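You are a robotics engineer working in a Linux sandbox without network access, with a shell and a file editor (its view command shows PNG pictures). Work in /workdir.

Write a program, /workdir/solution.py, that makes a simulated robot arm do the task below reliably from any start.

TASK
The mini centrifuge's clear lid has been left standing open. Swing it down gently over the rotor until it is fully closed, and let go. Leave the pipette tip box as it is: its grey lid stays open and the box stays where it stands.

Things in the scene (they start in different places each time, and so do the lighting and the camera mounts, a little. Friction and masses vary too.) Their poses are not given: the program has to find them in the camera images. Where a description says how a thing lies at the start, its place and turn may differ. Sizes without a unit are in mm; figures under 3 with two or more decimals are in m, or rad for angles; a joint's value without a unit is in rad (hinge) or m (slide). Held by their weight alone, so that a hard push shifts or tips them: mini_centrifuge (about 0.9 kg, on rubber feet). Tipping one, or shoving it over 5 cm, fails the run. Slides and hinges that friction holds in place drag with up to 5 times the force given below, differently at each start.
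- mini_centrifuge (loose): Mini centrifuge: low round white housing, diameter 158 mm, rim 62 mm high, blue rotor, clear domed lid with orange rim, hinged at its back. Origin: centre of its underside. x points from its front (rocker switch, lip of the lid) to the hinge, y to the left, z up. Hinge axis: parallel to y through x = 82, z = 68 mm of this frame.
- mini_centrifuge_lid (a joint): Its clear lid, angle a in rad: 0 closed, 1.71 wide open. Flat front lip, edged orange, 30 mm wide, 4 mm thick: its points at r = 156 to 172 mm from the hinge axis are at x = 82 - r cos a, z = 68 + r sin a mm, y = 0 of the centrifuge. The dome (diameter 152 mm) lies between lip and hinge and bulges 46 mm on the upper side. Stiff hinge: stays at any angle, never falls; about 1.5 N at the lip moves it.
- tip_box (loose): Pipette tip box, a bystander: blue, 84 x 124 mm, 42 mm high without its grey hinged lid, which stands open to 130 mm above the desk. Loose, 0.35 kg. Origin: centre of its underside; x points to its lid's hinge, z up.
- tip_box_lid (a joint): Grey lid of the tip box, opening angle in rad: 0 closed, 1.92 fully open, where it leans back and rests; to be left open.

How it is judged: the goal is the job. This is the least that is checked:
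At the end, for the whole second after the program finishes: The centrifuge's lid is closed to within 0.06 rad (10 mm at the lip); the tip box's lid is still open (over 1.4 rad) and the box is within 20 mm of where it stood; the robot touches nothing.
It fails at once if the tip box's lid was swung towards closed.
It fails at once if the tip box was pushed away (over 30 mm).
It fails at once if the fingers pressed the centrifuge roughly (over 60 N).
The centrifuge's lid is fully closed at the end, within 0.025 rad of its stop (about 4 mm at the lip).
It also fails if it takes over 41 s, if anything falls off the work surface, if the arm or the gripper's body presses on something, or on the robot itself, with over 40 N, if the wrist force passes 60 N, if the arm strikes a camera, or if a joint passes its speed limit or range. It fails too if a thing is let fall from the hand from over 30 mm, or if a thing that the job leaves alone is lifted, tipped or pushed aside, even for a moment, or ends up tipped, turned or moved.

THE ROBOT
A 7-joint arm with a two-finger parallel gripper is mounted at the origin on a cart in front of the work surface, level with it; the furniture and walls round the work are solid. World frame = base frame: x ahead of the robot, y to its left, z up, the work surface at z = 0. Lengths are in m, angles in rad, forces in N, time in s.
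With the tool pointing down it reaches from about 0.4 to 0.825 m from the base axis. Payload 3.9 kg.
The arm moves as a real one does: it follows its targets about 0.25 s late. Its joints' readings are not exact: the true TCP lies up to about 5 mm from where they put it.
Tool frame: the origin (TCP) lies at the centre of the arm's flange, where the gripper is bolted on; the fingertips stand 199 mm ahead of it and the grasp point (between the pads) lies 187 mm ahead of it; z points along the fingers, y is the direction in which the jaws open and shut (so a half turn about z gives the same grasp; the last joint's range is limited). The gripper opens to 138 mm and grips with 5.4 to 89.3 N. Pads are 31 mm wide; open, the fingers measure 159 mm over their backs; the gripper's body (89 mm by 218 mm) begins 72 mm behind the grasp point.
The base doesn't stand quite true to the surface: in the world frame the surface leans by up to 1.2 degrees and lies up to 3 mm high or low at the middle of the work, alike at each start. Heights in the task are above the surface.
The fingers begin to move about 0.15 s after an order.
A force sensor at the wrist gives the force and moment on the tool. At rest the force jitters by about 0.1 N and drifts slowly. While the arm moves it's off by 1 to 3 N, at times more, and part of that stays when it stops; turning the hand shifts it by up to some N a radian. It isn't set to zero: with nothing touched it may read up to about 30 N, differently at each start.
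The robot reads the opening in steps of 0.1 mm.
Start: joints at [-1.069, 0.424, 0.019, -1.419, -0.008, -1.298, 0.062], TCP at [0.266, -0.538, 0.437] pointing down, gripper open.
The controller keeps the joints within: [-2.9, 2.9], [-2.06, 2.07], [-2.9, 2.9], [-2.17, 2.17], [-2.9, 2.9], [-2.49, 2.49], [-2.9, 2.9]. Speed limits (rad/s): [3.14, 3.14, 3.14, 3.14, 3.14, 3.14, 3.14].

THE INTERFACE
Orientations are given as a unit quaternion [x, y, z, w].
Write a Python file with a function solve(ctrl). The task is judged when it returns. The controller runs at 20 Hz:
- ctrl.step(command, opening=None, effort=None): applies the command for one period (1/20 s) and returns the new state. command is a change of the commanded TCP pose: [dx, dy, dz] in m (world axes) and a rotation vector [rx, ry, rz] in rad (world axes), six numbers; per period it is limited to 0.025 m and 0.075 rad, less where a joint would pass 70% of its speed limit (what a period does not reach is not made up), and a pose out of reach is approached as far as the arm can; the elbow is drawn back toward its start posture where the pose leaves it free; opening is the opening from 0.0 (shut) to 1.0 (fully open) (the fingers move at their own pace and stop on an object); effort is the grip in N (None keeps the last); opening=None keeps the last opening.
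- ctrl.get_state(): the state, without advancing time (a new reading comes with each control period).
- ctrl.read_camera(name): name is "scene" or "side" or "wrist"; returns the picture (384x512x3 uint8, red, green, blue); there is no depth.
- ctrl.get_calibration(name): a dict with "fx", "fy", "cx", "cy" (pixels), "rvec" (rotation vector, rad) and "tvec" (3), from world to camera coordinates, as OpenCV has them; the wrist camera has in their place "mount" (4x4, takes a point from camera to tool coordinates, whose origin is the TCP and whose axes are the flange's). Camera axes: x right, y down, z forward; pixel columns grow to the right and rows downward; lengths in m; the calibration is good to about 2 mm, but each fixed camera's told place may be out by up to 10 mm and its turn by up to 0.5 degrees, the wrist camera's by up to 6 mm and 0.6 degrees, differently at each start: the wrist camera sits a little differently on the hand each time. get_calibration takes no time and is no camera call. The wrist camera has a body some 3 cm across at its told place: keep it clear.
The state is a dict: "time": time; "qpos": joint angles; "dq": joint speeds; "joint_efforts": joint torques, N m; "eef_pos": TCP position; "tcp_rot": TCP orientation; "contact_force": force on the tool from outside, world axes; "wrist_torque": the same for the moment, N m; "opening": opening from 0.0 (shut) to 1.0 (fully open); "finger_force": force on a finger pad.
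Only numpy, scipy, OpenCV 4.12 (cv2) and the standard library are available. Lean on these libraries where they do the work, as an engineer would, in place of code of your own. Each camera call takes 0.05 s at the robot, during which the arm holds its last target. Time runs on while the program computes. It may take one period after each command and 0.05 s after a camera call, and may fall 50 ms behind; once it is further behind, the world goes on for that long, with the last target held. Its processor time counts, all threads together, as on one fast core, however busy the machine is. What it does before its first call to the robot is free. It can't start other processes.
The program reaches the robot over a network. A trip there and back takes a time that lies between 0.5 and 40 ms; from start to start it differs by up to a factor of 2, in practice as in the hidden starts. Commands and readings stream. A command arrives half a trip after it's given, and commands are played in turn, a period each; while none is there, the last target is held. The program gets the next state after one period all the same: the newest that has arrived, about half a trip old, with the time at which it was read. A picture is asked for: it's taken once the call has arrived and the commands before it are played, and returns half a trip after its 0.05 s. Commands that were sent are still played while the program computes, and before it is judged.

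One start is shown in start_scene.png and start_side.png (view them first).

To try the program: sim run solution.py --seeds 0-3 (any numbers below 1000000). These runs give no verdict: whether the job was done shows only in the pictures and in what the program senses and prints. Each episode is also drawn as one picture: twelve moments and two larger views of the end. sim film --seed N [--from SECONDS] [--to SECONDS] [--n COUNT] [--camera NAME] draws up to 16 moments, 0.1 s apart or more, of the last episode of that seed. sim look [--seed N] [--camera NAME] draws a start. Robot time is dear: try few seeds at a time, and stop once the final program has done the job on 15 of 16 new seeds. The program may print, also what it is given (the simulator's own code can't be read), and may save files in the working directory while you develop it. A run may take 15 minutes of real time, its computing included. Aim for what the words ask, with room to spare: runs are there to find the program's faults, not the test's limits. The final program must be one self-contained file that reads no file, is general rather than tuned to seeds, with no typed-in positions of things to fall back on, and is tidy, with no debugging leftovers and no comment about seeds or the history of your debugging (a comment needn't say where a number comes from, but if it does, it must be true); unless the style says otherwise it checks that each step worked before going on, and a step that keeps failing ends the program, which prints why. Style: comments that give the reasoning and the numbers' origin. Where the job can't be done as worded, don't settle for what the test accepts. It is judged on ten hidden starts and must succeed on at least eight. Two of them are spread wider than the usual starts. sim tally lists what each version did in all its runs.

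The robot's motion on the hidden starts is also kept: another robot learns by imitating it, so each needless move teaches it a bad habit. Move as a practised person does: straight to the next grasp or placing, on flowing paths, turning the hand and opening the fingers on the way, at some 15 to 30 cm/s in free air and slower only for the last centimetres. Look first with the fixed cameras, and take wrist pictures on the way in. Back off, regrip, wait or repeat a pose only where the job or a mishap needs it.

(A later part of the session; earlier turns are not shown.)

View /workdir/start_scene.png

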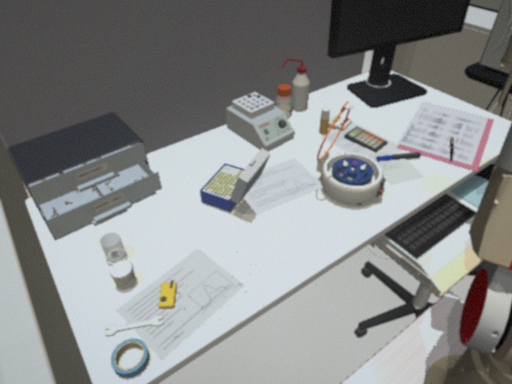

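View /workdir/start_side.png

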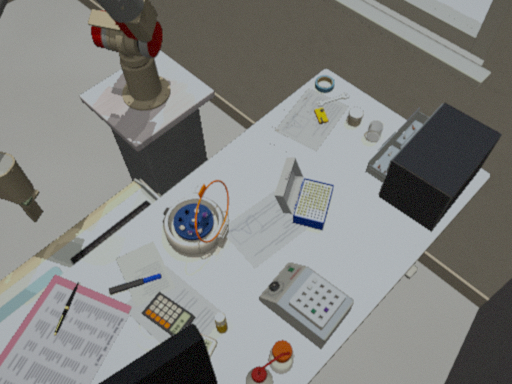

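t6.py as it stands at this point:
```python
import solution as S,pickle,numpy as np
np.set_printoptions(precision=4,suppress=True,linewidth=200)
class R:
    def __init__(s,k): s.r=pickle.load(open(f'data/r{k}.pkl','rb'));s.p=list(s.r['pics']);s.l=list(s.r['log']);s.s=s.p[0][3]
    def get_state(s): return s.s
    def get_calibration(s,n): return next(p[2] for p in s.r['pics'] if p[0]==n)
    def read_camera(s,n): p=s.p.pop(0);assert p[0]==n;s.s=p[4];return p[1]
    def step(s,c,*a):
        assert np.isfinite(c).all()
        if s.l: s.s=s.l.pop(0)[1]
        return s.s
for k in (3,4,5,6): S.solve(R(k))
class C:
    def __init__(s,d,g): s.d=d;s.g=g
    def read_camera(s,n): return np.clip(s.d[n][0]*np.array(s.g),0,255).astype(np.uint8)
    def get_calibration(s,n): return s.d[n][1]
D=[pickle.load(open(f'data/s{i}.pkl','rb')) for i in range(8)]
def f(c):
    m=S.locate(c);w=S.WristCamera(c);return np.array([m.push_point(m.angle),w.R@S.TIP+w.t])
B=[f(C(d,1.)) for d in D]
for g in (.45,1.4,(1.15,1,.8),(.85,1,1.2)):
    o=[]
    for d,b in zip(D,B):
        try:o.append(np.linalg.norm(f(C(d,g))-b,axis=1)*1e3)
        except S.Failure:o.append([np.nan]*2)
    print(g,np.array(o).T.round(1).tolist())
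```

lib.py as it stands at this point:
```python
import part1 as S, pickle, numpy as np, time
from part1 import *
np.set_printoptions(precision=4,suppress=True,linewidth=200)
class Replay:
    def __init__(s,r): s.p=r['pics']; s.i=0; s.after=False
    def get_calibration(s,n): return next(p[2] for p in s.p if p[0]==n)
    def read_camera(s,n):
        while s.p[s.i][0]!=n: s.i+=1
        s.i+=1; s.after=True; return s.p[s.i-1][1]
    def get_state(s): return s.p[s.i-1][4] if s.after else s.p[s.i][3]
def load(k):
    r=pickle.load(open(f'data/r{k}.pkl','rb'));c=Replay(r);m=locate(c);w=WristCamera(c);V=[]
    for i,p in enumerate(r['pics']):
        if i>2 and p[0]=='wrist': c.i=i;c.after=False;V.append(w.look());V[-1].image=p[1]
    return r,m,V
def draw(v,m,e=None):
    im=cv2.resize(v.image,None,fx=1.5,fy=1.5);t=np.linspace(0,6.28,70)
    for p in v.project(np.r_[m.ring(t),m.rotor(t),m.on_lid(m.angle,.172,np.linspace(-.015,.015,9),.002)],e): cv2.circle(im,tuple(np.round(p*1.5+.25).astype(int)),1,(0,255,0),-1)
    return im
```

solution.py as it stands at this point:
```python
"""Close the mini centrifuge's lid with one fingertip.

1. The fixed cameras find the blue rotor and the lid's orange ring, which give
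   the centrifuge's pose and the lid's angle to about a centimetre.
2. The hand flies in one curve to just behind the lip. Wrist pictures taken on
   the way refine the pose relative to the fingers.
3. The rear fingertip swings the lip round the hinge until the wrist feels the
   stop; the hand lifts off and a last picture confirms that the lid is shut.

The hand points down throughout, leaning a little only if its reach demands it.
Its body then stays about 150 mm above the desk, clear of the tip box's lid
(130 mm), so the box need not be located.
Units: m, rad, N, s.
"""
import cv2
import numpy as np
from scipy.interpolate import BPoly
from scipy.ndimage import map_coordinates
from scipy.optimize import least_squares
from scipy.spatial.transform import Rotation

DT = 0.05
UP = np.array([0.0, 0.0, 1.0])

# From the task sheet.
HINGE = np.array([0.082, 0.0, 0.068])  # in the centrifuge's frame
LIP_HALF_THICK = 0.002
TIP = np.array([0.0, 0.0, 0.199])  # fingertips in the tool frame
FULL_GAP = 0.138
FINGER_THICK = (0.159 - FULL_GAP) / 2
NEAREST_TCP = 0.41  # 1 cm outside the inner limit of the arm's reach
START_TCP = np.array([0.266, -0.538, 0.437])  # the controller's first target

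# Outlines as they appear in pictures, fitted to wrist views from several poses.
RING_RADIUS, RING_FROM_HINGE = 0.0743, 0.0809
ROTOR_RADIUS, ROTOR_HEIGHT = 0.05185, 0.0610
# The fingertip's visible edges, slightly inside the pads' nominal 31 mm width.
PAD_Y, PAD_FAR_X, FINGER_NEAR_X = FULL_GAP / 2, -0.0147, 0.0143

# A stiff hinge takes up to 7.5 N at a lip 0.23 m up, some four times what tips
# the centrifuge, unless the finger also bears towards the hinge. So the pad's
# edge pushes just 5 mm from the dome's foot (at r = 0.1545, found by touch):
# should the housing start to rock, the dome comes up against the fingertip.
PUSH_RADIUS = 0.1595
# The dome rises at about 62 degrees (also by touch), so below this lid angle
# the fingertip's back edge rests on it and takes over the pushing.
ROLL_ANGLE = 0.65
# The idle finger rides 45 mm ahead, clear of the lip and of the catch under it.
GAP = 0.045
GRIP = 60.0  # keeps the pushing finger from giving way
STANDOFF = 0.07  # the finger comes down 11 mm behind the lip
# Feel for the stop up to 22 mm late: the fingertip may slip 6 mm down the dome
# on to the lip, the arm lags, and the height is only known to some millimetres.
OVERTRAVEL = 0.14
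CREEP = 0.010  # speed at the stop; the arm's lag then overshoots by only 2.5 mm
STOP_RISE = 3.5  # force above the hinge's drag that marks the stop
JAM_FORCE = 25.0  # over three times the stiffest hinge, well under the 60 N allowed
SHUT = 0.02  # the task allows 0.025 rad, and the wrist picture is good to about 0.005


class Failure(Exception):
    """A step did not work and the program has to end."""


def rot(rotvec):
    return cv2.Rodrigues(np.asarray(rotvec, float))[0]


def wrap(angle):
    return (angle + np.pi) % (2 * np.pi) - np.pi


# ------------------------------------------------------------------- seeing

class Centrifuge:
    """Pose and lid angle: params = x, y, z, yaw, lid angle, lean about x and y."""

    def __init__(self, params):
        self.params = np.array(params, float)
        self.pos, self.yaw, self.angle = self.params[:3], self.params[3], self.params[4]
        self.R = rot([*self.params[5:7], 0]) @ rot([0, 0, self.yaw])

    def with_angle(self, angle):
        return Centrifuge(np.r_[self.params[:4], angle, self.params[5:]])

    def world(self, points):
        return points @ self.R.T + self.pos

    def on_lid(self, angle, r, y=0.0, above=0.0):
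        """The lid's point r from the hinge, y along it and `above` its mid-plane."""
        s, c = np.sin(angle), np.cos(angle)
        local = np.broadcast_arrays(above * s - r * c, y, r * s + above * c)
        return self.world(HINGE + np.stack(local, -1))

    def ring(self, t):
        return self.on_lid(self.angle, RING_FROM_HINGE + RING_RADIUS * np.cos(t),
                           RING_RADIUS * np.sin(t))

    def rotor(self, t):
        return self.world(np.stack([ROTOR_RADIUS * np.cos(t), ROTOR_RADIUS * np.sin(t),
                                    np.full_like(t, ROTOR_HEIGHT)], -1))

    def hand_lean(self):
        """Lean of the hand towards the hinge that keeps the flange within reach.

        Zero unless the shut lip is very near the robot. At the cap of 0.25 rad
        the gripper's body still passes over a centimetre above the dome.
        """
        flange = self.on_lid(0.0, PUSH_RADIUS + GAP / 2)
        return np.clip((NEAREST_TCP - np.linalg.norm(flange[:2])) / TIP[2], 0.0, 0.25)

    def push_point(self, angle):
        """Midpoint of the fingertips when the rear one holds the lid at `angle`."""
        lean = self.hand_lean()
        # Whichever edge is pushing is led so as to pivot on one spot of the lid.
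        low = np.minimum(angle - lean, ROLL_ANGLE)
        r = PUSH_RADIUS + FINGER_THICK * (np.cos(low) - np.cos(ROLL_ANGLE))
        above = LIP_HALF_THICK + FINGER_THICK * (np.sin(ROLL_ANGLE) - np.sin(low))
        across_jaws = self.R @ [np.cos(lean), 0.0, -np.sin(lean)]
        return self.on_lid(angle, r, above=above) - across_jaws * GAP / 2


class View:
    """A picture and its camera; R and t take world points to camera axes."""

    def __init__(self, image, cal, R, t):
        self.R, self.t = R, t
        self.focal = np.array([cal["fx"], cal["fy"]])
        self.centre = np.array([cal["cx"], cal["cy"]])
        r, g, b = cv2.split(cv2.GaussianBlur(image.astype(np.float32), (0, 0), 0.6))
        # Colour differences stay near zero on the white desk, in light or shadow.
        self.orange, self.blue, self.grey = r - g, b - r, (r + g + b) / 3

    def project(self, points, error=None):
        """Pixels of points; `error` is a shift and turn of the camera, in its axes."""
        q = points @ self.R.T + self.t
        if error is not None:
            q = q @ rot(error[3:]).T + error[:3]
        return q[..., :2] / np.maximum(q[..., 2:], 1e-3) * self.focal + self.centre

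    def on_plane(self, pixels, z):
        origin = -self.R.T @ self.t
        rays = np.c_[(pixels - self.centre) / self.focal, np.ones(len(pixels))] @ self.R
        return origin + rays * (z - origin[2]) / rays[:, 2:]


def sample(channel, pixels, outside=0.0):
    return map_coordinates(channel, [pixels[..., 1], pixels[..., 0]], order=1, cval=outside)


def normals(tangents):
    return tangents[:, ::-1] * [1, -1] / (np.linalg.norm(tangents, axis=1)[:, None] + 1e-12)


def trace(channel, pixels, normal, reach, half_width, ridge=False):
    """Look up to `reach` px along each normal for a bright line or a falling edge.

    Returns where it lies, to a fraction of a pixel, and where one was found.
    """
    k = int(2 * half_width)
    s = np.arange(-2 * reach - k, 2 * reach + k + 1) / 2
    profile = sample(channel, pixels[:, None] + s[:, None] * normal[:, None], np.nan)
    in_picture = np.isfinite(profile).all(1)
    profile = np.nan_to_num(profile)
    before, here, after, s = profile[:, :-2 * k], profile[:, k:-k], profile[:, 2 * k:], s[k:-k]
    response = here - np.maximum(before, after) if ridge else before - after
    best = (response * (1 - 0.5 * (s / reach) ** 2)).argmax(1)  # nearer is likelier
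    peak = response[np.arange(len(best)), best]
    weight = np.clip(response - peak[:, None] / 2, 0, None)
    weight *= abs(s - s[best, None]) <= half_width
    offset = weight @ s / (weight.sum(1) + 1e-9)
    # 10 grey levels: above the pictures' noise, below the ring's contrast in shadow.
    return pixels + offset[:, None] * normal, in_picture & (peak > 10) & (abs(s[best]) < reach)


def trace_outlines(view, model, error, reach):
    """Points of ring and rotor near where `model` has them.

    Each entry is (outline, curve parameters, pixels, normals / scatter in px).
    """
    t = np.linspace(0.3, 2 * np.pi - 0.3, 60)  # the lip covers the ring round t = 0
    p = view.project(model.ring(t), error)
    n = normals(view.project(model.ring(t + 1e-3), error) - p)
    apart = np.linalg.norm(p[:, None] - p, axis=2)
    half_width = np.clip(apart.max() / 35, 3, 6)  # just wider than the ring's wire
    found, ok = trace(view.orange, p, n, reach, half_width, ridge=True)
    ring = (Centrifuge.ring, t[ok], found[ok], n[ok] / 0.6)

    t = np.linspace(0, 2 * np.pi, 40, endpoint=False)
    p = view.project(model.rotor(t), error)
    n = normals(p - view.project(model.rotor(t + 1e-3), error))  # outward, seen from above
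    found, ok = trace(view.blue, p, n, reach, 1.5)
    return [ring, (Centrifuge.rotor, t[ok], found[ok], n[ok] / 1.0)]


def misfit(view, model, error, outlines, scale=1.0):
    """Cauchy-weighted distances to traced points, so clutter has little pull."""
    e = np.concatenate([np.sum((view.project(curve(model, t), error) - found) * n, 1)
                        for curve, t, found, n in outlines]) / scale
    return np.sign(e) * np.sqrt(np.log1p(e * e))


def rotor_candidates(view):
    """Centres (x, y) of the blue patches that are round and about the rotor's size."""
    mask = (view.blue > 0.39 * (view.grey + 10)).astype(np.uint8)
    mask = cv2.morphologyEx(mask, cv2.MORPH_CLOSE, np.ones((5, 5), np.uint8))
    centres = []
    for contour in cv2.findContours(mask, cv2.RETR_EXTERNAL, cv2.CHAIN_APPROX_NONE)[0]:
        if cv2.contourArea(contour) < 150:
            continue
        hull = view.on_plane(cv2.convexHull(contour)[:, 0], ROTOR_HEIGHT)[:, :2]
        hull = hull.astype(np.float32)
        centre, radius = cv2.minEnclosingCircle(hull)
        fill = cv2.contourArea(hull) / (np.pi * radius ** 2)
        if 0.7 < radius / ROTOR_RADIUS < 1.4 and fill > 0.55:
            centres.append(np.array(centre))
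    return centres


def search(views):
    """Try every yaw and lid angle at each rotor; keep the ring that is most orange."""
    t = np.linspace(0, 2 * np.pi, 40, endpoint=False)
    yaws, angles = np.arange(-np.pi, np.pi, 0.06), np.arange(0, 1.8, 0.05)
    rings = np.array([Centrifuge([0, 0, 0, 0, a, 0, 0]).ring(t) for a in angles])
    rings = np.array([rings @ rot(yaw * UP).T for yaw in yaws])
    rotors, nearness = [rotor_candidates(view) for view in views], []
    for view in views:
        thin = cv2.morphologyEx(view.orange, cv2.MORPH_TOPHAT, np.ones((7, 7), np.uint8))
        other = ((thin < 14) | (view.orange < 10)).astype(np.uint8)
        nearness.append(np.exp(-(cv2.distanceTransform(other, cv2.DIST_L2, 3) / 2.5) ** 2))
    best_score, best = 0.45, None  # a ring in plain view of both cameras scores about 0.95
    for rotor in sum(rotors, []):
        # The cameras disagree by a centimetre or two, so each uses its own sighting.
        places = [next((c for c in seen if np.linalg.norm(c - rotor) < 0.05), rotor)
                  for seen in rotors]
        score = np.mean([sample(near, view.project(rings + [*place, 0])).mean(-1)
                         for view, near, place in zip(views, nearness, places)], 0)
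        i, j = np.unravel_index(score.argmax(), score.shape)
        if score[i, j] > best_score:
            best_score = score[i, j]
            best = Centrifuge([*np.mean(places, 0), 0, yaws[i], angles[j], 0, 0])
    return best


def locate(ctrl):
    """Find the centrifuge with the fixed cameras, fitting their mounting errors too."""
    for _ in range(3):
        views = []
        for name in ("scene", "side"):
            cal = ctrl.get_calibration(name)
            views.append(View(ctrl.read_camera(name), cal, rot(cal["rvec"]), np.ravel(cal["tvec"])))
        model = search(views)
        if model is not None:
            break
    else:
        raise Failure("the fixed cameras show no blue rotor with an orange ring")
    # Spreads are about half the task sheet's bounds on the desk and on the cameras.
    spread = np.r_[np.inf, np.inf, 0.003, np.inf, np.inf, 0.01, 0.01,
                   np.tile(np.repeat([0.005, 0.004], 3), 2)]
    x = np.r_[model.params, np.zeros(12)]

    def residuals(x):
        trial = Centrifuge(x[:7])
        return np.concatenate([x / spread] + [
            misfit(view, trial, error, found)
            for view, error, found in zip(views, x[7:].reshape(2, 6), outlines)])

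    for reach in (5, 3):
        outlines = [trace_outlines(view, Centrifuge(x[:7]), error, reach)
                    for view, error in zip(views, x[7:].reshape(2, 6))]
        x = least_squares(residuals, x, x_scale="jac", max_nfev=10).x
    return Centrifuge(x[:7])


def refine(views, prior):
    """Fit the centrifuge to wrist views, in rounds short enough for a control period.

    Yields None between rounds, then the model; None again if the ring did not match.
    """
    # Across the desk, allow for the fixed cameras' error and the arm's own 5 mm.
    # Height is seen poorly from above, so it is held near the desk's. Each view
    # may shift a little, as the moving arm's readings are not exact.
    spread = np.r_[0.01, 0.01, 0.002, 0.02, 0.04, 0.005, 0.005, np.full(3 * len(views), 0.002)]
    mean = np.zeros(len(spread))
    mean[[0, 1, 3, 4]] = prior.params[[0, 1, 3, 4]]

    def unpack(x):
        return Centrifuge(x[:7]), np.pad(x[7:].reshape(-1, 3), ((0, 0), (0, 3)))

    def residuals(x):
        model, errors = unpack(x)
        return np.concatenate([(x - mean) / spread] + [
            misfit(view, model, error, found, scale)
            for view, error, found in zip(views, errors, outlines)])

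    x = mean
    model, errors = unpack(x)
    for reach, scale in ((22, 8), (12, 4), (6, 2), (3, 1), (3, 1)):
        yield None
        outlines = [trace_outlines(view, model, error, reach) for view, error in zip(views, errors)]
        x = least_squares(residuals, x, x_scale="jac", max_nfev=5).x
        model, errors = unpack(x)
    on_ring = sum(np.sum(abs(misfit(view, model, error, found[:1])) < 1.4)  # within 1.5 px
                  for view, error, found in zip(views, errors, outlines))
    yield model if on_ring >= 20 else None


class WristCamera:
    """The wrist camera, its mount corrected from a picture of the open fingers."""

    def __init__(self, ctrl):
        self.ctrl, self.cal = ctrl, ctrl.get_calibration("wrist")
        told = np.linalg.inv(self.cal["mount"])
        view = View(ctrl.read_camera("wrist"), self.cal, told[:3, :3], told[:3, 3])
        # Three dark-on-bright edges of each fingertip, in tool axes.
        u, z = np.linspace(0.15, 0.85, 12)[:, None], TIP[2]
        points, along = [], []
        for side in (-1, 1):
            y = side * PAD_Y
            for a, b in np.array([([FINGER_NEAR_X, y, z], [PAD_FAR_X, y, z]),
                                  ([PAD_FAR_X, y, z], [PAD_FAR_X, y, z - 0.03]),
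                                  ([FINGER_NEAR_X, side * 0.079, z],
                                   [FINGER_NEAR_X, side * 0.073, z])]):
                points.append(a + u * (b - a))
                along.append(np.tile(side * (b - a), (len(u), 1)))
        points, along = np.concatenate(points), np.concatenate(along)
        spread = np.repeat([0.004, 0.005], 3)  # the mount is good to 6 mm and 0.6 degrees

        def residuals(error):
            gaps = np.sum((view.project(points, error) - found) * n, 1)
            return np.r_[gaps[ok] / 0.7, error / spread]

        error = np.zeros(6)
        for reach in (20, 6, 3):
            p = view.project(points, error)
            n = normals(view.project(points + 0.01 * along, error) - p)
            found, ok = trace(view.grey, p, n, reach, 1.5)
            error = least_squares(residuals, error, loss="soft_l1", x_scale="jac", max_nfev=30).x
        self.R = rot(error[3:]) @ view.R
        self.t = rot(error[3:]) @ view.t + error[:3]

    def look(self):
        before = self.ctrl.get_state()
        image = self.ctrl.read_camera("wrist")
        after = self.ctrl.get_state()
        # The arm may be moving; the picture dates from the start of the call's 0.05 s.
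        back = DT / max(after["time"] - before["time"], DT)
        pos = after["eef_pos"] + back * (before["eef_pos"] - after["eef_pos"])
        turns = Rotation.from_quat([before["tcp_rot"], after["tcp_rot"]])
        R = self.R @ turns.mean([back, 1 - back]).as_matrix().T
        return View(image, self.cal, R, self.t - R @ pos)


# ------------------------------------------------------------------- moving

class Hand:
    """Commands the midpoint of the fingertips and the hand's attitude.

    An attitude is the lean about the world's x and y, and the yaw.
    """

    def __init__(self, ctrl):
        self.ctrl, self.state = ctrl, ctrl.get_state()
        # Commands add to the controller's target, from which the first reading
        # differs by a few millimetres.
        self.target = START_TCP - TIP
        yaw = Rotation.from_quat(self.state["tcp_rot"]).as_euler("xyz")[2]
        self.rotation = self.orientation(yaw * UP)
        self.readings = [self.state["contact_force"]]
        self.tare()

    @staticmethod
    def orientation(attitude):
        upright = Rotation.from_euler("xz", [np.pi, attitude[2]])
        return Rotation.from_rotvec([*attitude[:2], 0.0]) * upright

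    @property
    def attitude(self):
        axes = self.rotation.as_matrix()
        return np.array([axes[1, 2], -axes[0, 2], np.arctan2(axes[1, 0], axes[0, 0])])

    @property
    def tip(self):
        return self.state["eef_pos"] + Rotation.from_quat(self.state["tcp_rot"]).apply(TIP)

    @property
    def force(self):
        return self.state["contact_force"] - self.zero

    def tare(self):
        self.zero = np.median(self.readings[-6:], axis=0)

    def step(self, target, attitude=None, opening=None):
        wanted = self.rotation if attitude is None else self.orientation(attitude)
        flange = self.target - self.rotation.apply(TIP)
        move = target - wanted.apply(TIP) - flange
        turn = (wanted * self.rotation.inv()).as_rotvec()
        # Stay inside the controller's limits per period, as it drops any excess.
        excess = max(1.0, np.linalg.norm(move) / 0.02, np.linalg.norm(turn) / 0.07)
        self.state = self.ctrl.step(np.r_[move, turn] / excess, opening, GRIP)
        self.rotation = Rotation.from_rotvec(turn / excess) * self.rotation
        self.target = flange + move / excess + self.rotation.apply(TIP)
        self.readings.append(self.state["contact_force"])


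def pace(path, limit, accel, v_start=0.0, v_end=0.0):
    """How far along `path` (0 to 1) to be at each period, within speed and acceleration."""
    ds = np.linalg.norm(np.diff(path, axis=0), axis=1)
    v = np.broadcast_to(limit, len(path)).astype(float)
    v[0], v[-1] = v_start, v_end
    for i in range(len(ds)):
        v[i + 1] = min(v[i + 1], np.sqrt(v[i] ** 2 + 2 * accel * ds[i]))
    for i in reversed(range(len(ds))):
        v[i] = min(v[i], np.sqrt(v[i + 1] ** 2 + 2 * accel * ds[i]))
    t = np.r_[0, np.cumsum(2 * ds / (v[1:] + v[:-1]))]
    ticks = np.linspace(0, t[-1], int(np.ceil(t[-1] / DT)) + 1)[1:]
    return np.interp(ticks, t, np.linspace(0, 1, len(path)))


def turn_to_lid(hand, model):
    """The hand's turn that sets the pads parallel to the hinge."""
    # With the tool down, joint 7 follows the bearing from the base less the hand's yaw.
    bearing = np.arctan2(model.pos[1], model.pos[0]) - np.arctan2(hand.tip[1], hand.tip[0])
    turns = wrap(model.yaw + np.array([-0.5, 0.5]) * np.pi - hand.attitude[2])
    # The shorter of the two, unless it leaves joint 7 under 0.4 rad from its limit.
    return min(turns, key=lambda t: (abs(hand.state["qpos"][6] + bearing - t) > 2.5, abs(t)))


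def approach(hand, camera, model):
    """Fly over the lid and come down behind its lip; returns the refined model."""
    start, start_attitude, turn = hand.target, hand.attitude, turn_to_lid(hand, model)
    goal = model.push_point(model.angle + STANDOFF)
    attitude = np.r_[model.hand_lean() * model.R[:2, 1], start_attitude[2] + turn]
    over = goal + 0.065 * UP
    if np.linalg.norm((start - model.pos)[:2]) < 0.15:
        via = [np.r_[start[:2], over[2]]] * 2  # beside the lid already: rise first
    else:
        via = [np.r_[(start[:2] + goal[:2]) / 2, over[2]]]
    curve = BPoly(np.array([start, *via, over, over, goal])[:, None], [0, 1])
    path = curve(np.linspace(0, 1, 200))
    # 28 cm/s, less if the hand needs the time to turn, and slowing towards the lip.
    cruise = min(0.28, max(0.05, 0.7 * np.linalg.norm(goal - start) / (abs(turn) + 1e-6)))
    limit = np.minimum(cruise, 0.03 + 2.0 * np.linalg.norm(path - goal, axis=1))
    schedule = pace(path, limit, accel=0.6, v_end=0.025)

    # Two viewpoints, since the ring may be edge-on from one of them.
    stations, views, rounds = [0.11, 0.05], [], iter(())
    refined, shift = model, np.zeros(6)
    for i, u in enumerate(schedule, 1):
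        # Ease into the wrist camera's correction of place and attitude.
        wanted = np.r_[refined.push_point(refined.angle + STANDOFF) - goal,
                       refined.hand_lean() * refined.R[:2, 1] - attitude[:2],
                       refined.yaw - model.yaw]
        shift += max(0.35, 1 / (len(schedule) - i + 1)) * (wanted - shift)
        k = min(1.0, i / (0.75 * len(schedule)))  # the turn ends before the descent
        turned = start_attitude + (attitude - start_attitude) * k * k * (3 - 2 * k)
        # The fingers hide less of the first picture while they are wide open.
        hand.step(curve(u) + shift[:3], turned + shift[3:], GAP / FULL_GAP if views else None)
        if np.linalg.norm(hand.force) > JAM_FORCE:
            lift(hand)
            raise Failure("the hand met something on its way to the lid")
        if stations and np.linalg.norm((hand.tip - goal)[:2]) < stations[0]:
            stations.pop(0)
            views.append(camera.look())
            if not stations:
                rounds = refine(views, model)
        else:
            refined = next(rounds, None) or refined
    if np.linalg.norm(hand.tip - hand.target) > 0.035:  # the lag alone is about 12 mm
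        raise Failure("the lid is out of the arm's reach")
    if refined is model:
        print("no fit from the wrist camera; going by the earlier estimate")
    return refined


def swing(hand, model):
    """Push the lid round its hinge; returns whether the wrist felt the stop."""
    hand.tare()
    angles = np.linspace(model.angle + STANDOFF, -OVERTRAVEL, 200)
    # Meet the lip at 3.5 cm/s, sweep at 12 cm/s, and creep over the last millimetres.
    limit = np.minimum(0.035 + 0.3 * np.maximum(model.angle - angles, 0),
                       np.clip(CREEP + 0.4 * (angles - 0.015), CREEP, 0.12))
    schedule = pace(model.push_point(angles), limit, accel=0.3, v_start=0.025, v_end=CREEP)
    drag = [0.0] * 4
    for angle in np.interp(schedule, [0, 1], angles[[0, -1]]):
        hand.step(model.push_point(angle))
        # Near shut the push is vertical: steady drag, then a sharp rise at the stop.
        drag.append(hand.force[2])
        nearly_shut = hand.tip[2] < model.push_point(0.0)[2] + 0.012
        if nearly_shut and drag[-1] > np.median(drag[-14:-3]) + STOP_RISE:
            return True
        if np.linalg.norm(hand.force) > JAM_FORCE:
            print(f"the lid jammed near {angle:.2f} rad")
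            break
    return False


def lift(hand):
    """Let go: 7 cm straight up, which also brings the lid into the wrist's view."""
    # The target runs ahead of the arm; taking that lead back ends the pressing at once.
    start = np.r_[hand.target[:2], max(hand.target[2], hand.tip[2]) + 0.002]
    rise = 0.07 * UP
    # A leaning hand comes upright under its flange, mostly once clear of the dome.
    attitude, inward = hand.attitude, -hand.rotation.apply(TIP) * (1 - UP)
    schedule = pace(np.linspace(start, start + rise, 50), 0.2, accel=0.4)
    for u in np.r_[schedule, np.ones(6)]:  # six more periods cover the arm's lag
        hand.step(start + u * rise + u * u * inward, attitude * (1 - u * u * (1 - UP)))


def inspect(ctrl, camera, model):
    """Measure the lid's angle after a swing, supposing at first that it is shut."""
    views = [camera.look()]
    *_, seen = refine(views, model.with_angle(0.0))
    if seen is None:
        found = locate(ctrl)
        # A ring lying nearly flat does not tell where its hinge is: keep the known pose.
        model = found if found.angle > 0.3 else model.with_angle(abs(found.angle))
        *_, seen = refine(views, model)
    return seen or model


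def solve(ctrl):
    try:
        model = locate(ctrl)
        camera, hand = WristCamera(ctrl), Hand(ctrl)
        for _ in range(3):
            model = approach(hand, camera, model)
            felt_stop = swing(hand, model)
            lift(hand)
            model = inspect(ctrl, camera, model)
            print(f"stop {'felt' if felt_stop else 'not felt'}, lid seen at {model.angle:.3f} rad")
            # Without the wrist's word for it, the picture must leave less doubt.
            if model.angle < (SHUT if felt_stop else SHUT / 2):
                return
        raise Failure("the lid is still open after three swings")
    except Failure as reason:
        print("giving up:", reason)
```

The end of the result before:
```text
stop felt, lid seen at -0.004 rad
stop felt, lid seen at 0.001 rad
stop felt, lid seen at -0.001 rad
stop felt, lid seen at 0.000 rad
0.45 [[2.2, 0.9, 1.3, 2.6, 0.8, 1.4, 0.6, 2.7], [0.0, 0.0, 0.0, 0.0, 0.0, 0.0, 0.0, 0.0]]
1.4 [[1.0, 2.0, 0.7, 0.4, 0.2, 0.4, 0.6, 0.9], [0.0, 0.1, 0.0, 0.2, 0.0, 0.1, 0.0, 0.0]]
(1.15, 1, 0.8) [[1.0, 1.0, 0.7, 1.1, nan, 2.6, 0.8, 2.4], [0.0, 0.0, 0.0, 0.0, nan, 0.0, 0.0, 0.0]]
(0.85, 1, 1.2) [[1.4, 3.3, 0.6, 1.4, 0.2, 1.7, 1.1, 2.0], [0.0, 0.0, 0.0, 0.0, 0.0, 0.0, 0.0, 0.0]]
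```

```bash
cd /workdir; python3 - <<'E'
s=open('part1.py').read()
s=s.replace('''        r, g, b = cv2.split(cv2.GaussianBlur(image.astype(np.float32), (0, 0), 0.6))
''','''        # The white desk fills the bright end of every picture and shows the light's tint.
        white = np.percentile(image[::8, ::8], 85, axis=(0, 1)) + 1
        balanced = (image * (white.mean() / white)).astype(np.float32)
        r, g, b = cv2.split(cv2.GaussianBlur(balanced, (0, 0), 0.6))
''')
open('part1.py','w').write(s)
E
cat part1.py part2.py > solution.py; python3 t6.py | tee o.txt; if ! grep -q nan o.txt && [ $(wc -l < o.txt) = 8 ]; then cat solution.py hooks.py dev.py > run.py; sim run run.py --seeds 100-107; (cat run.py; echo NEAREST_TCP=0.47) > run2.py; sim run run2.py --seeds 3; fi
```

```text
stop felt, lid seen at -0.003 rad
stop felt, lid seen at 0.001 rad
stop felt, lid seen at -0.001 rad
stop felt, lid seen at 0.002 rad
0.45 [[2.1, 0.9, 1.1, 2.4, 1.2, 1.3, 0.8, 2.6], [0.0, 0.0, 0.0, 0.0, 0.0, 0.0, 0.0, 0.0]]
1.4 [[0.7, 1.1, 0.6, 0.4, 0.2, 0.4, 0.7, 0.9], [0.0, 0.1, 0.0, 0.2, 0.0, 0.1, 0.0, 0.0]]
(1.15, 1, 0.8) [[0.0, 0.3, 0.1, 0.1, 0.1, 0.8, 0.0, 0.5], [0.0, 0.0, 0.0, 0.0, 0.0, 0.0, 0.0, 0.0]]
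(0.85, 1, 1.2) [[0.0, 0.0, 0.0, 0.0, 0.2, 0.7, 0.1, 0.5], [0.0, 0.0, 0.0, 0.0, 0.0, 0.0, 0.0, 0.0]]
seed 100: ran (11.17 s, 0.2 s of it while the program computed)
  peaks (forces smoothed over 0.04 s; joint_speed as a share of its limit): {'wrist_N': 11.55, 'joint_speed': 0.15}
  printed:
    model [ 0.586  0.191 -0.001 -0.667  1.44  -0.    -0.003] corr [-3.   8.6 -3.8] lag 0.015
    stop at [-1.9  1.5 -6. ] drag [-2.5  1.4  1.2] max 5.1 q7 -0.35
    moved [ 0.1 -3.9  0.6] -0.001 [-0.004  0.   ]
    stop felt, lid seen at 0.003 rad
    record 15
seed 101: ran (9.33 s, 0.14 s of it while the program computed)
  peaks (forces smoothed over 0.04 s; joint_speed as a share of its limit): {'wrist_N': 13.27, 'joint_speed': 0.19}
  printed:
    model [ 0.479 -0.164  0.001  0.334  1.149 -0.001 -0.007] corr [-2.4  3.2 -0.2] lag 0.011
    stop at [-1.4 -0.9 -4.2] drag [-3.3 -0.4  3.9] max 6.0 q7 0.8
    moved [ 0.3  0.1 -0.8] -0.0 [0.001 0.   ]
    stop felt, lid seen at 0.004 rad
    record 13
seed 102: ran (10.03 s, 0.19 s of it while the program computed)
  peaks (forces smoothed over 0.04 s; joint_speed as a share of its limit): {'wrist_N': 12.97, 'joint_speed': 0.4}
  printed:
    model [ 0.487  0.075 -0.    -0.597  1.035 -0.008 -0.001] corr [-2.6  9.6 -0.5] lag 0.012
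    stop at [-1.2  1.3 -5.4] drag [-5.1  1.7  2.9] max 7.1 q7 2.56
    moved [ 0.4  0.7 -0.4] 0.0 [ 0.001 -0.001]
    stop felt, lid seen at 0.003 rad
    record 14
seed 103: ran (9.08 s, 0.18 s of it while the program computed)
  peaks (forces smoothed over 0.04 s; joint_speed as a share of its limit): {'wrist_N': 12.0, 'joint_speed': 0.27}
  printed:
    model [ 0.566 -0.203  0.001  0.021  0.979 -0.006 -0.006] corr [13.3 -0.1 -1.8] lag 0.011
    stop at [ 0.1 -0.2 -4.4] drag [-4.1 -0.5  1.8] max 5.2 q7 1.18
    moved [ 1.5  0.1 -0.9] -0.0 [ 0.003 -0.001]
    stop felt, lid seen at 0.003 rad
    record 12
seed 104: ran (10.37 s, 0.18 s of it while the program computed)
  peaks (forces smoothed over 0.04 s; joint_speed as a share of its limit): {'wrist_N': 10.88, 'joint_speed': 0.38}
  printed:
    model [ 0.467  0.122  0.    -0.542  1.095 -0.011 -0.001] corr [ 4.5  2.5 -1. ] lag 0.012
    stop at [-0.2  0.4 -6.1] drag [-4.4  1.7  0.7] max 5.6 q7 2.62
    moved [ 1.6 -0.  -0.9] -0.001 [-0.002  0.001]
    stop felt, lid seen at 0.005 rad
    record 16
seed 105: ran (10.31 s, 0.19 s of it while the program computed)
  peaks (forces smoothed over 0.04 s; joint_speed as a share of its limit): {'wrist_N': 13.31, 'joint_speed': 0.34}
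  printed:
    model [ 0.522  0.128 -0.001 -0.399  1.26  -0.009 -0.001] corr [-1.   8.7 -3.7] lag 0.013
    stop at [-1.1  1.4 -2.7] drag [-2.9 -2.3  3. ] max 5.0 q7 2.42
    moved [-0.3 -0.5 -0.2] 0.001 [-0.001 -0.002]
    stop felt, lid seen at 0.004 rad
    record 18
seed 106: ran (9.48 s, 0.18 s of it while the program computed)
  peaks (forces smoothed over 0.04 s; joint_speed as a share of its limit): {'wrist_N': 12.51, 'joint_speed': 0.31}
  printed:
    model [ 0.559 -0.118  0.    -0.208  1.086 -0.007 -0.003] corr [-0.1  5.9 -1.5] lag 0.012
    stop at [-0.3  1.4 -3.9] drag [-5.1 -0.9  3.5] max 7.2 q7 1.62
    moved [ 1.1  0.5 -0.4] 0.001 [ 0.001 -0.002]
    stop felt, lid seen at -0.000 rad
    record 17
seed 107: ran (10.36 s, 0.18 s of it while the program computed)
  peaks (forces smoothed over 0.04 s; joint_speed as a share of its limit): {'wrist_N': 12.14, 'joint_speed': 0.34}
  printed:
    model [ 0.551  0.09  -0.003 -0.375  1.415  0.001 -0.002] corr [-1.7  6.5 -3. ] lag 0.012
    stop at [-0.2  0.5 -2.3] drag [-3.3  2.7  1.5] max 5.4 q7 2.28
    moved [ 1.5 -3.6  2.4] 0.0 [-0.001 -0.001]
    stop felt, lid seen at 0.000 rad
    record 19
seed 100 drawn, picture: /workdir/pics/film_29_100.png
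seed 101 drawn, picture: /workdir/pics/film_29_101.png
seed 102 drawn, picture: /workdir/pics/film_29_102.png
seed 103 drawn, picture: /workdir/pics/film_29_103.png
seed 104 drawn, picture: /workdir/pics/film_29_104.png
seed 105 drawn, picture: /workdir/pics/film_29_105.png
seed 106 drawn, picture: /workdir/pics/film_29_106.png
seed 107 drawn, picture: /workdir/pics/film_29_107.png
8 run
seed 3: ran (9.91 s, 0.13 s of it while the program computed)
  peaks (forces smoothed over 0.04 s; joint_speed as a share of its limit): {'wrist_N': 13.81, 'joint_speed': 0.25}
  printed:
    model [ 0.478 -0.159 -0.001  0.21   1.441  0.     0.001] corr [-0.5 -0.7 -2.1] lag 0.012
    stop at [-2.5  0.6 -4.6] drag [-1.7 -1.   5.9] max 6.9 q7 1.13
    moved [0.9 0.2 0.5] 0.001 [ 0.003 -0.002]
    stop felt, lid seen at 0.003 rad
    record 20
seed 3 drawn, picture: /workdir/pics/film_30_3.png
1 run
```

```bash
cd /workdir; cat > t7.py <<'E'
from lib import *
for k in range(12,21):
    r=pickle.load(open(f'data/r{k}.pkl','rb'));m=Centrifuge(r['notes'][0][2]);i0=r['notes'][0][1];L=[s for c,s in r['log']];q=np.array([s['qpos'] for s in L])
    lip=np.r_[m.on_lid(m.angle,.172,np.linspace(-.015,.015,5),.002),m.on_lid(m.angle,.162,np.linspace(-.015,.015,5),-.018),m.ring(np.linspace(0,6.28,80))]
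    cl=[]
    for s in L[:i0+6]:
        p=Rotation.from_quat(s['tcp_rot']).inv().apply(lip-s['eef_pos']);g=s['opening']*.069
        cl.append(np.linalg.norm(np.maximum(np.c_[abs(p[:,0])-.0155,abs(abs(p[:,1])-g-.005)-.005,p[:,2]-.199],0),axis=1).min())
    e=m.push_point(0.);b=np.arctan2(e[1],e[0])-np.arctan2(-.538,.266);pred=.065+b-wrap(m.yaw-np.pi/2+1.114)
    P=np.array([s['eef_pos'] for s in L]);T=np.array([s['time'] for s in L])
    print(k,'q7 %.2f pred %.2f q4 %.2f lean %.2f clear %.1f ff %.1f vmax %.2f'%(q[:,6].max(),pred,q[:,3].min(),m.hand_lean(),min(cl)*1e3,max(s['finger_force'] for s in L[:i0+6]),(np.linalg.norm(np.diff(P,axis=0),axis=1)/np.diff(T)).max()),'left',round(T[i0-1]-r['pics'][4][4]['time'],2))
E
python3 t7.py
```

View /workdir/pics/film_29_100.png

```text
12 q7 1.27 pred 1.20 q4 -1.88 lean 0.00 clear 12.2 ff 0.0 vmax 0.28 left 0.75
13 q7 1.00 pred 0.82 q4 -2.07 lean 0.00 clear 11.9 ff 0.0 vmax 0.28 left 0.75
14 q7 2.58 pred 2.55 q4 -2.10 lean 0.00 clear 13.2 ff 0.0 vmax 0.28 left 0.7
15 q7 0.06 pred 2.77 q4 -1.74 lean 0.00 clear 11.3 ff 0.0 vmax 0.28 left 0.7
16 q7 2.64 pred 2.61 q4 -2.11 lean 0.00 clear 13.7 ff 0.0 vmax 0.28 left 0.7
17 q7 1.65 pred 1.63 q4 -1.98 lean 0.00 clear 12.2 ff 0.0 vmax 0.28 left 0.75
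18 q7 2.43 pred 2.41 q4 -2.01 lean 0.00 clear 13.1 ff 0.0 vmax 0.28 left 0.75
19 q7 2.29 pred 2.28 q4 -1.98 lean 0.00 clear 11.7 ff 0.0 vmax 0.28 left 0.75
20 q7 1.25 pred 0.98 q4 -1.94 lean 0.00 clear 10.5 ff 0.0 vmax 0.30 left 0.75
```

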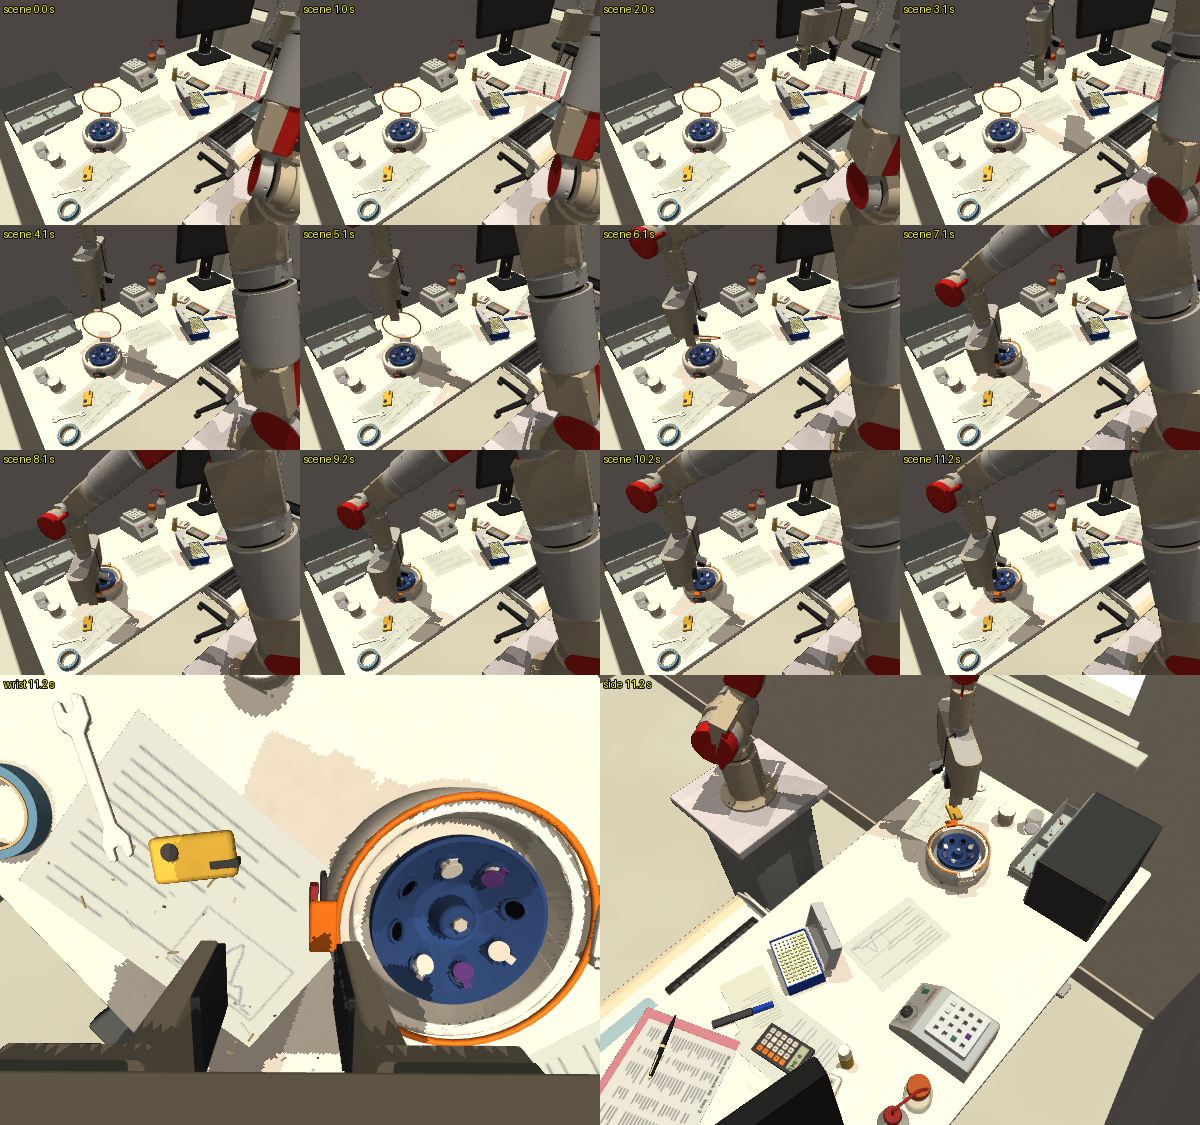

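```bash
cd /workdir; python3 - <<'E'
s=open('solution.py').read()
a=s.index("    bearing = np.arctan2"); b=s.index("def approach")
s=s[:a]+'''    end = model.push_point(0.0)
    bearing = np.arctan2(end[1], end[0]) - np.arctan2(hand.tip[1], hand.tip[0])
    turns = wrap(model.yaw + np.array([-0.5, 0.5]) * np.pi - hand.attitude[2])
    short, long = sorted(turns, key=abs)
    # The short way, unless that winds joint 7 to within 0.3 rad of its limit.
    winds_up = abs(short) > 0.15 and abs(hand.state["qpos"][6] + bearing - short) > 2.6
    return long if winds_up else short


'''+s[b:]
s=s.replace("# the fingertip's back edge rests on it and takes over the pushing.","# the fingertip's back edge can rest on it and take over the pushing.")
s=s.replace("Yields None between rounds, then the model; None again if the ring did not match.","Yields None between rounds; last comes the model, or None if the ring did not match.")
open('solution.py','w').write(s)
E
python3 t6.py | head -4 | tee o.txt; sed -n '1,62p;/---- moving/,$p' solution.py; [ $(grep -c 'stop felt' o.txt) = 4 ] && sim run solution.py --seeds 200-207
```

```text
stop felt, lid seen at -0.003 rad
stop felt, lid seen at 0.001 rad
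stop felt, lid seen at -0.001 rad
stop felt, lid seen at 0.002 rad
"""Close the mini centrifuge's lid with one fingertip.

1. The fixed cameras find the blue rotor and the lid's orange ring, which give
   the centrifuge's pose and the lid's angle to about a centimetre.
2. The hand flies in one curve to just behind the lip. Wrist pictures taken on
   the way refine the pose relative to the fingers.
3. The rear fingertip swings the lip round the hinge until the wrist feels the
   stop; the hand lifts off and a last picture confirms that the lid is shut.

The hand points down throughout, leaning a little only if its reach demands it.
Its body then stays about 150 mm above the desk, clear of the tip box's lid
(130 mm), so the box need not be located.
Units: m, rad, N, s.
"""
import cv2
import numpy as np
from scipy.interpolate import BPoly
from scipy.ndimage import map_coordinates
from scipy.optimize import least_squares
from scipy.spatial.transform import Rotation

DT = 0.05
UP = np.array([0.0, 0.0, 1.0])

# From the task sheet.
HINGE = np.array([0.082, 0.0, 0.068])  # in the centrifuge's frame
LIP_HALF_THICK = 0.002
TIP = np.array([0.0, 0.0, 0.199])  # fingertips in the tool frame
FULL_GAP = 0.138
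FINGER_THICK = (0.159 - FULL_GAP) / 2
NEAREST_TCP = 0.41  # 1 cm outside the inner limit of the arm's reach
START_TCP = np.array([0.266, -0.538, 0.437])  # the controller's first target

# Outlines as they appear in pictures, fitted to wrist views from several poses.
RING_RADIUS, RING_FROM_HINGE = 0.0743, 0.0809
ROTOR_RADIUS, ROTOR_HEIGHT = 0.05185, 0.0610
# The fingertip's visible edges, slightly inside the pads' nominal 31 mm width.
PAD_Y, PAD_FAR_X, FINGER_NEAR_X = FULL_GAP / 2, -0.0147, 0.0143

# A stiff hinge takes up to 7.5 N at a lip 0.23 m up, some four times what tips
# the centrifuge, unless the finger also bears towards the hinge. So the pad's
# edge pushes just 5 mm from the dome's foot (at r = 0.1545, found by touch):
# should the housing start to rock, the dome comes up against the fingertip.
PUSH_RADIUS = 0.1595
# The dome rises at about 62 degrees (also by touch), so below this lid angle
# the fingertip's back edge can rest on it and take over the pushing.
ROLL_ANGLE = 0.65
# The idle finger rides 45 mm ahead, clear of the lip and of the catch under it.
GAP = 0.045
GRIP = 60.0  # keeps the pushing finger from giving way
STANDOFF = 0.07  # the finger comes down 11 mm behind the lip
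# Feel for the stop up to 22 mm late: the fingertip may slip 6 mm down the dome
# on to the lip, the arm lags, and the height is only known to some millimetres.
OVERTRAVEL = 0.14
CREEP = 0.010  # speed at the stop; the arm's lag then overshoots by only 2.5 mm
STOP_RISE = 3.5  # force above the hinge's drag that marks the stop
JAM_FORCE = 25.0  # over three times the stiffest hinge, well under the 60 N allowed
SHUT = 0.02  # the task allows 0.025 rad, and the wrist picture is good to about 0.005


class Failure(Exception):
    """A step did not work and the program has to end."""
# ------------------------------------------------------------------- moving

class Hand:
    """Commands the midpoint of the fingertips and the hand's attitude.

    An attitude is the lean about the world's x and y, and the yaw.
    """

    def __init__(self, ctrl):
        self.ctrl, self.state = ctrl, ctrl.get_state()
        # Commands add to the controller's target, from which the first reading
        # differs by a few millimetres.
        self.target = START_TCP - TIP
        yaw = Rotation.from_quat(self.state["tcp_rot"]).as_euler("xyz")[2]
        self.rotation = self.orientation(yaw * UP)
        self.readings = [self.state["contact_force"]]
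        self.tare()

    @staticmethod
    def orientation(attitude):
        upright = Rotation.from_euler("xz", [np.pi, attitude[2]])
        return Rotation.from_rotvec([*attitude[:2], 0.0]) * upright

    @property
    def attitude(self):
        axes = self.rotation.as_matrix()
        return np.array([axes[1, 2], -axes[0, 2], np.arctan2(axes[1, 0], axes[0, 0])])

    @property
    def tip(self):
        return self.state["eef_pos"] + Rotation.from_quat(self.state["tcp_rot"]).apply(TIP)

    @property
    def force(self):
        return self.state["contact_force"] - self.zero

    def tare(self):
        self.zero = np.median(self.readings[-6:], axis=0)

    def step(self, target, attitude=None, opening=None):
        wanted = self.rotation if attitude is None else self.orientation(attitude)
        flange = self.target - self.rotation.apply(TIP)
        move = target - wanted.apply(TIP) - flange
        turn = (wanted * self.rotation.inv()).as_rotvec()
        # Stay inside the controller's limits per period, as it drops any excess.
        excess = max(1.0, np.linalg.norm(move) / 0.02, np.linalg.norm(turn) / 0.07)
        self.state = self.ctrl.step(np.r_[move, turn] / excess, opening, GRIP)
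        self.rotation = Rotation.from_rotvec(turn / excess) * self.rotation
        self.target = flange + move / excess + self.rotation.apply(TIP)
        self.readings.append(self.state["contact_force"])


def pace(path, limit, accel, v_start=0.0, v_end=0.0):
    """How far along `path` (0 to 1) to be at each period, within speed and acceleration."""
    ds = np.linalg.norm(np.diff(path, axis=0), axis=1)
    v = np.broadcast_to(limit, len(path)).astype(float)
    v[0], v[-1] = v_start, v_end
    for i in range(len(ds)):
        v[i + 1] = min(v[i + 1], np.sqrt(v[i] ** 2 + 2 * accel * ds[i]))
    for i in reversed(range(len(ds))):
        v[i] = min(v[i], np.sqrt(v[i + 1] ** 2 + 2 * accel * ds[i]))
    t = np.r_[0, np.cumsum(2 * ds / (v[1:] + v[:-1]))]
    ticks = np.linspace(0, t[-1], int(np.ceil(t[-1] / DT)) + 1)[1:]
    return np.interp(ticks, t, np.linspace(0, 1, len(path)))


def turn_to_lid(hand, model):
    """The hand's turn that sets the pads parallel to the hinge."""
    # With the tool down, joint 7 follows the bearing from the base less the hand's yaw.
    end = model.push_point(0.0)
    bearing = np.arctan2(end[1], end[0]) - np.arctan2(hand.tip[1], hand.tip[0])
    turns = wrap(model.yaw + np.array([-0.5, 0.5]) * np.pi - hand.attitude[2])
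    short, long = sorted(turns, key=abs)
    # The short way, unless that winds joint 7 to within 0.3 rad of its limit.
    winds_up = abs(short) > 0.15 and abs(hand.state["qpos"][6] + bearing - short) > 2.6
    return long if winds_up else short


def approach(hand, camera, model):
    """Fly over the lid and come down behind its lip; returns the refined model."""
    start, start_attitude, turn = hand.target, hand.attitude, turn_to_lid(hand, model)
    goal = model.push_point(model.angle + STANDOFF)
    attitude = np.r_[model.hand_lean() * model.R[:2, 1], start_attitude[2] + turn]
    over = goal + 0.065 * UP
    if np.linalg.norm((start - model.pos)[:2]) < 0.15:
        via = [np.r_[start[:2], over[2]]] * 2  # beside the lid already: rise first
    else:
        via = [np.r_[(start[:2] + goal[:2]) / 2, over[2]]]
    curve = BPoly(np.array([start, *via, over, over, goal])[:, None], [0, 1])
    path = curve(np.linspace(0, 1, 200))
    # 28 cm/s, less if the hand needs the time to turn, and slowing towards the lip.
    cruise = min(0.28, max(0.05, 0.7 * np.linalg.norm(goal - start) / (abs(turn) + 1e-6)))
    limit = np.minimum(cruise, 0.03 + 2.0 * np.linalg.norm(path - goal, axis=1))
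    schedule = pace(path, limit, accel=0.6, v_end=0.025)

    # Two viewpoints, since the ring may be edge-on from one of them.
    stations, views, rounds = [0.11, 0.05], [], iter(())
    refined, shift = model, np.zeros(6)
    for i, u in enumerate(schedule, 1):
        # Ease into the wrist camera's correction of place and attitude.
        wanted = np.r_[refined.push_point(refined.angle + STANDOFF) - goal,
                       refined.hand_lean() * refined.R[:2, 1] - attitude[:2],
                       refined.yaw - model.yaw]
        shift += max(0.35, 1 / (len(schedule) - i + 1)) * (wanted - shift)
        k = min(1.0, i / (0.75 * len(schedule)))  # the turn ends before the descent
        turned = start_attitude + (attitude - start_attitude) * k * k * (3 - 2 * k)
        # The fingers hide less of the first picture while they are wide open.
        hand.step(curve(u) + shift[:3], turned + shift[3:], GAP / FULL_GAP if views else None)
        if np.linalg.norm(hand.force) > JAM_FORCE:
            lift(hand)
            raise Failure("the hand met something on its way to the lid")
        if stations and np.linalg.norm((hand.tip - goal)[:2]) < stations[0]:
            stations.pop(0)
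            views.append(camera.look())
            if not stations:
                rounds = refine(views, model)
        else:
            refined = next(rounds, None) or refined
    if np.linalg.norm(hand.tip - hand.target) > 0.035:  # the lag alone is about 12 mm
        raise Failure("the lid is out of the arm's reach")
    if refined is model:
        print("no fit from the wrist camera; going by the earlier estimate")
    return refined


def swing(hand, model):
    """Push the lid round its hinge; returns whether the wrist felt the stop."""
    hand.tare()
    angles = np.linspace(model.angle + STANDOFF, -OVERTRAVEL, 200)
    # Meet the lip at 3.5 cm/s, sweep at 12 cm/s, and creep over the last millimetres.
    limit = np.minimum(0.035 + 0.3 * np.maximum(model.angle - angles, 0),
                       np.clip(CREEP + 0.4 * (angles - 0.015), CREEP, 0.12))
    schedule = pace(model.push_point(angles), limit, accel=0.3, v_start=0.025, v_end=CREEP)
    drag = [0.0] * 4
    for angle in np.interp(schedule, [0, 1], angles[[0, -1]]):
        hand.step(model.push_point(angle))
        # Near shut the push is vertical: steady drag, then a sharp rise at the stop.
        drag.append(hand.force[2])
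        nearly_shut = hand.tip[2] < model.push_point(0.0)[2] + 0.012
        if nearly_shut and drag[-1] > np.median(drag[-14:-3]) + STOP_RISE:
            return True
        if np.linalg.norm(hand.force) > JAM_FORCE:
            print(f"the lid jammed near {angle:.2f} rad")
            break
    return False


def lift(hand):
    """Let go: 7 cm straight up, which also brings the lid into the wrist's view."""
    # The target runs ahead of the arm; taking that lead back ends the pressing at once.
    start = np.r_[hand.target[:2], max(hand.target[2], hand.tip[2]) + 0.002]
    rise = 0.07 * UP
    # A leaning hand comes upright under its flange, mostly once clear of the dome.
    attitude, inward = hand.attitude, -hand.rotation.apply(TIP) * (1 - UP)
    schedule = pace(np.linspace(start, start + rise, 50), 0.2, accel=0.4)
    for u in np.r_[schedule, np.ones(6)]:  # six more periods cover the arm's lag
        hand.step(start + u * rise + u * u * inward, attitude * (1 - u * u * (1 - UP)))


def inspect(ctrl, camera, model):
    """Measure the lid's angle after a swing, supposing at first that it is shut."""
    views = [camera.look()]
    *_, seen = refine(views, model.with_angle(0.0))
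    if seen is None:
        found = locate(ctrl)
        # A ring lying nearly flat does not tell where its hinge is: keep the known pose.
        model = found if found.angle > 0.3 else model.with_angle(abs(found.angle))
        *_, seen = refine(views, model)
    return seen or model


def solve(ctrl):
    try:
        model = locate(ctrl)
        camera, hand = WristCamera(ctrl), Hand(ctrl)
        for _ in range(3):
            model = approach(hand, camera, model)
            felt_stop = swing(hand, model)
            lift(hand)
            model = inspect(ctrl, camera, model)
            print(f"stop {'felt' if felt_stop else 'not felt'}, lid seen at {model.angle:.3f} rad")
            # Without the wrist's word for it, the picture must leave less doubt.
            if model.angle < (SHUT if felt_stop else SHUT / 2):
                return
        raise Failure("the lid is still open after three swings")
    except Failure as reason:
        print("giving up:", reason)
seed 200: ran (9.77 s, 0.09 s of it while the program computed)
  peaks (forces smoothed over 0.04 s; joint_speed as a share of its limit): {'wrist_N': 10.77, 'joint_speed': 0.31}
  printed:
    stop felt, lid seen at -0.002 rad
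seed 201: ran (9.95 s, 0.12 s of it while the program computed)
  peaks (forces smoothed over 0.04 s; joint_speed as a share of its limit): {'wrist_N': 9.63, 'joint_speed': 0.34}
  printed:
    stop felt, lid seen at -0.004 rad
seed 202: ran (10.43 s, 0.09 s of it while the program computed)
  peaks (forces smoothed over 0.04 s; joint_speed as a share of its limit): {'wrist_N': 12.42, 'joint_speed': 0.36}
  printed:
    stop felt, lid seen at 0.006 rad
seed 203: ran (9.47 s, 0.14 s of it while the program computed)
  peaks (forces smoothed over 0.04 s; joint_speed as a share of its limit): {'wrist_N': 8.12, 'joint_speed': 0.29}
  printed:
    stop felt, lid seen at 0.011 rad
seed 204: ran (10.58 s, 0.09 s of it while the program computed)
  peaks (forces smoothed over 0.04 s; joint_speed as a share of its limit): {'wrist_N': 13.53, 'joint_speed': 0.28}
  printed:
    stop felt, lid seen at 0.010 rad
seed 205: ran (9.82 s, 0.08 s of it while the program computed)
  peaks (forces smoothed over 0.04 s; joint_speed as a share of its limit): {'wrist_N': 10.78, 'joint_speed': 0.34}
  printed:
    stop felt, lid seen at 0.015 rad
seed 206: ran (10.37 s, 0.09 s of it while the program computed)
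  peaks (forces smoothed over 0.04 s; joint_speed as a share of its limit): {'wrist_N': 12.13, 'joint_speed': 0.3}
  printed:
    stop felt, lid seen at 0.006 rad
seed 207: ran (9.23 s, 0.08 s of it while the program computed)
  peaks (forces smoothed over 0.04 s; joint_speed as a share of its limit): {'wrist_N': 4.2, 'joint_speed': 0.31}
  printed:
    stop felt, lid seen at 0.003 rad
seed 200 drawn, picture: /workdir/pics/film_38_200.png
seed 201 drawn, picture: /workdir/pics/film_38_201.png
seed 202 drawn, picture: /workdir/pics/film_38_202.png
seed 203 drawn, picture: /workdir/pics/film_38_203.png
seed 204 drawn, picture: /workdir/pics/film_38_204.png
seed 205 drawn, picture: /workdir/pics/film_38_205.png
seed 206 drawn, picture: /workdir/pics/film_38_206.png
seed 207 drawn, picture: /workdir/pics/film_38_207.png
8 run
```

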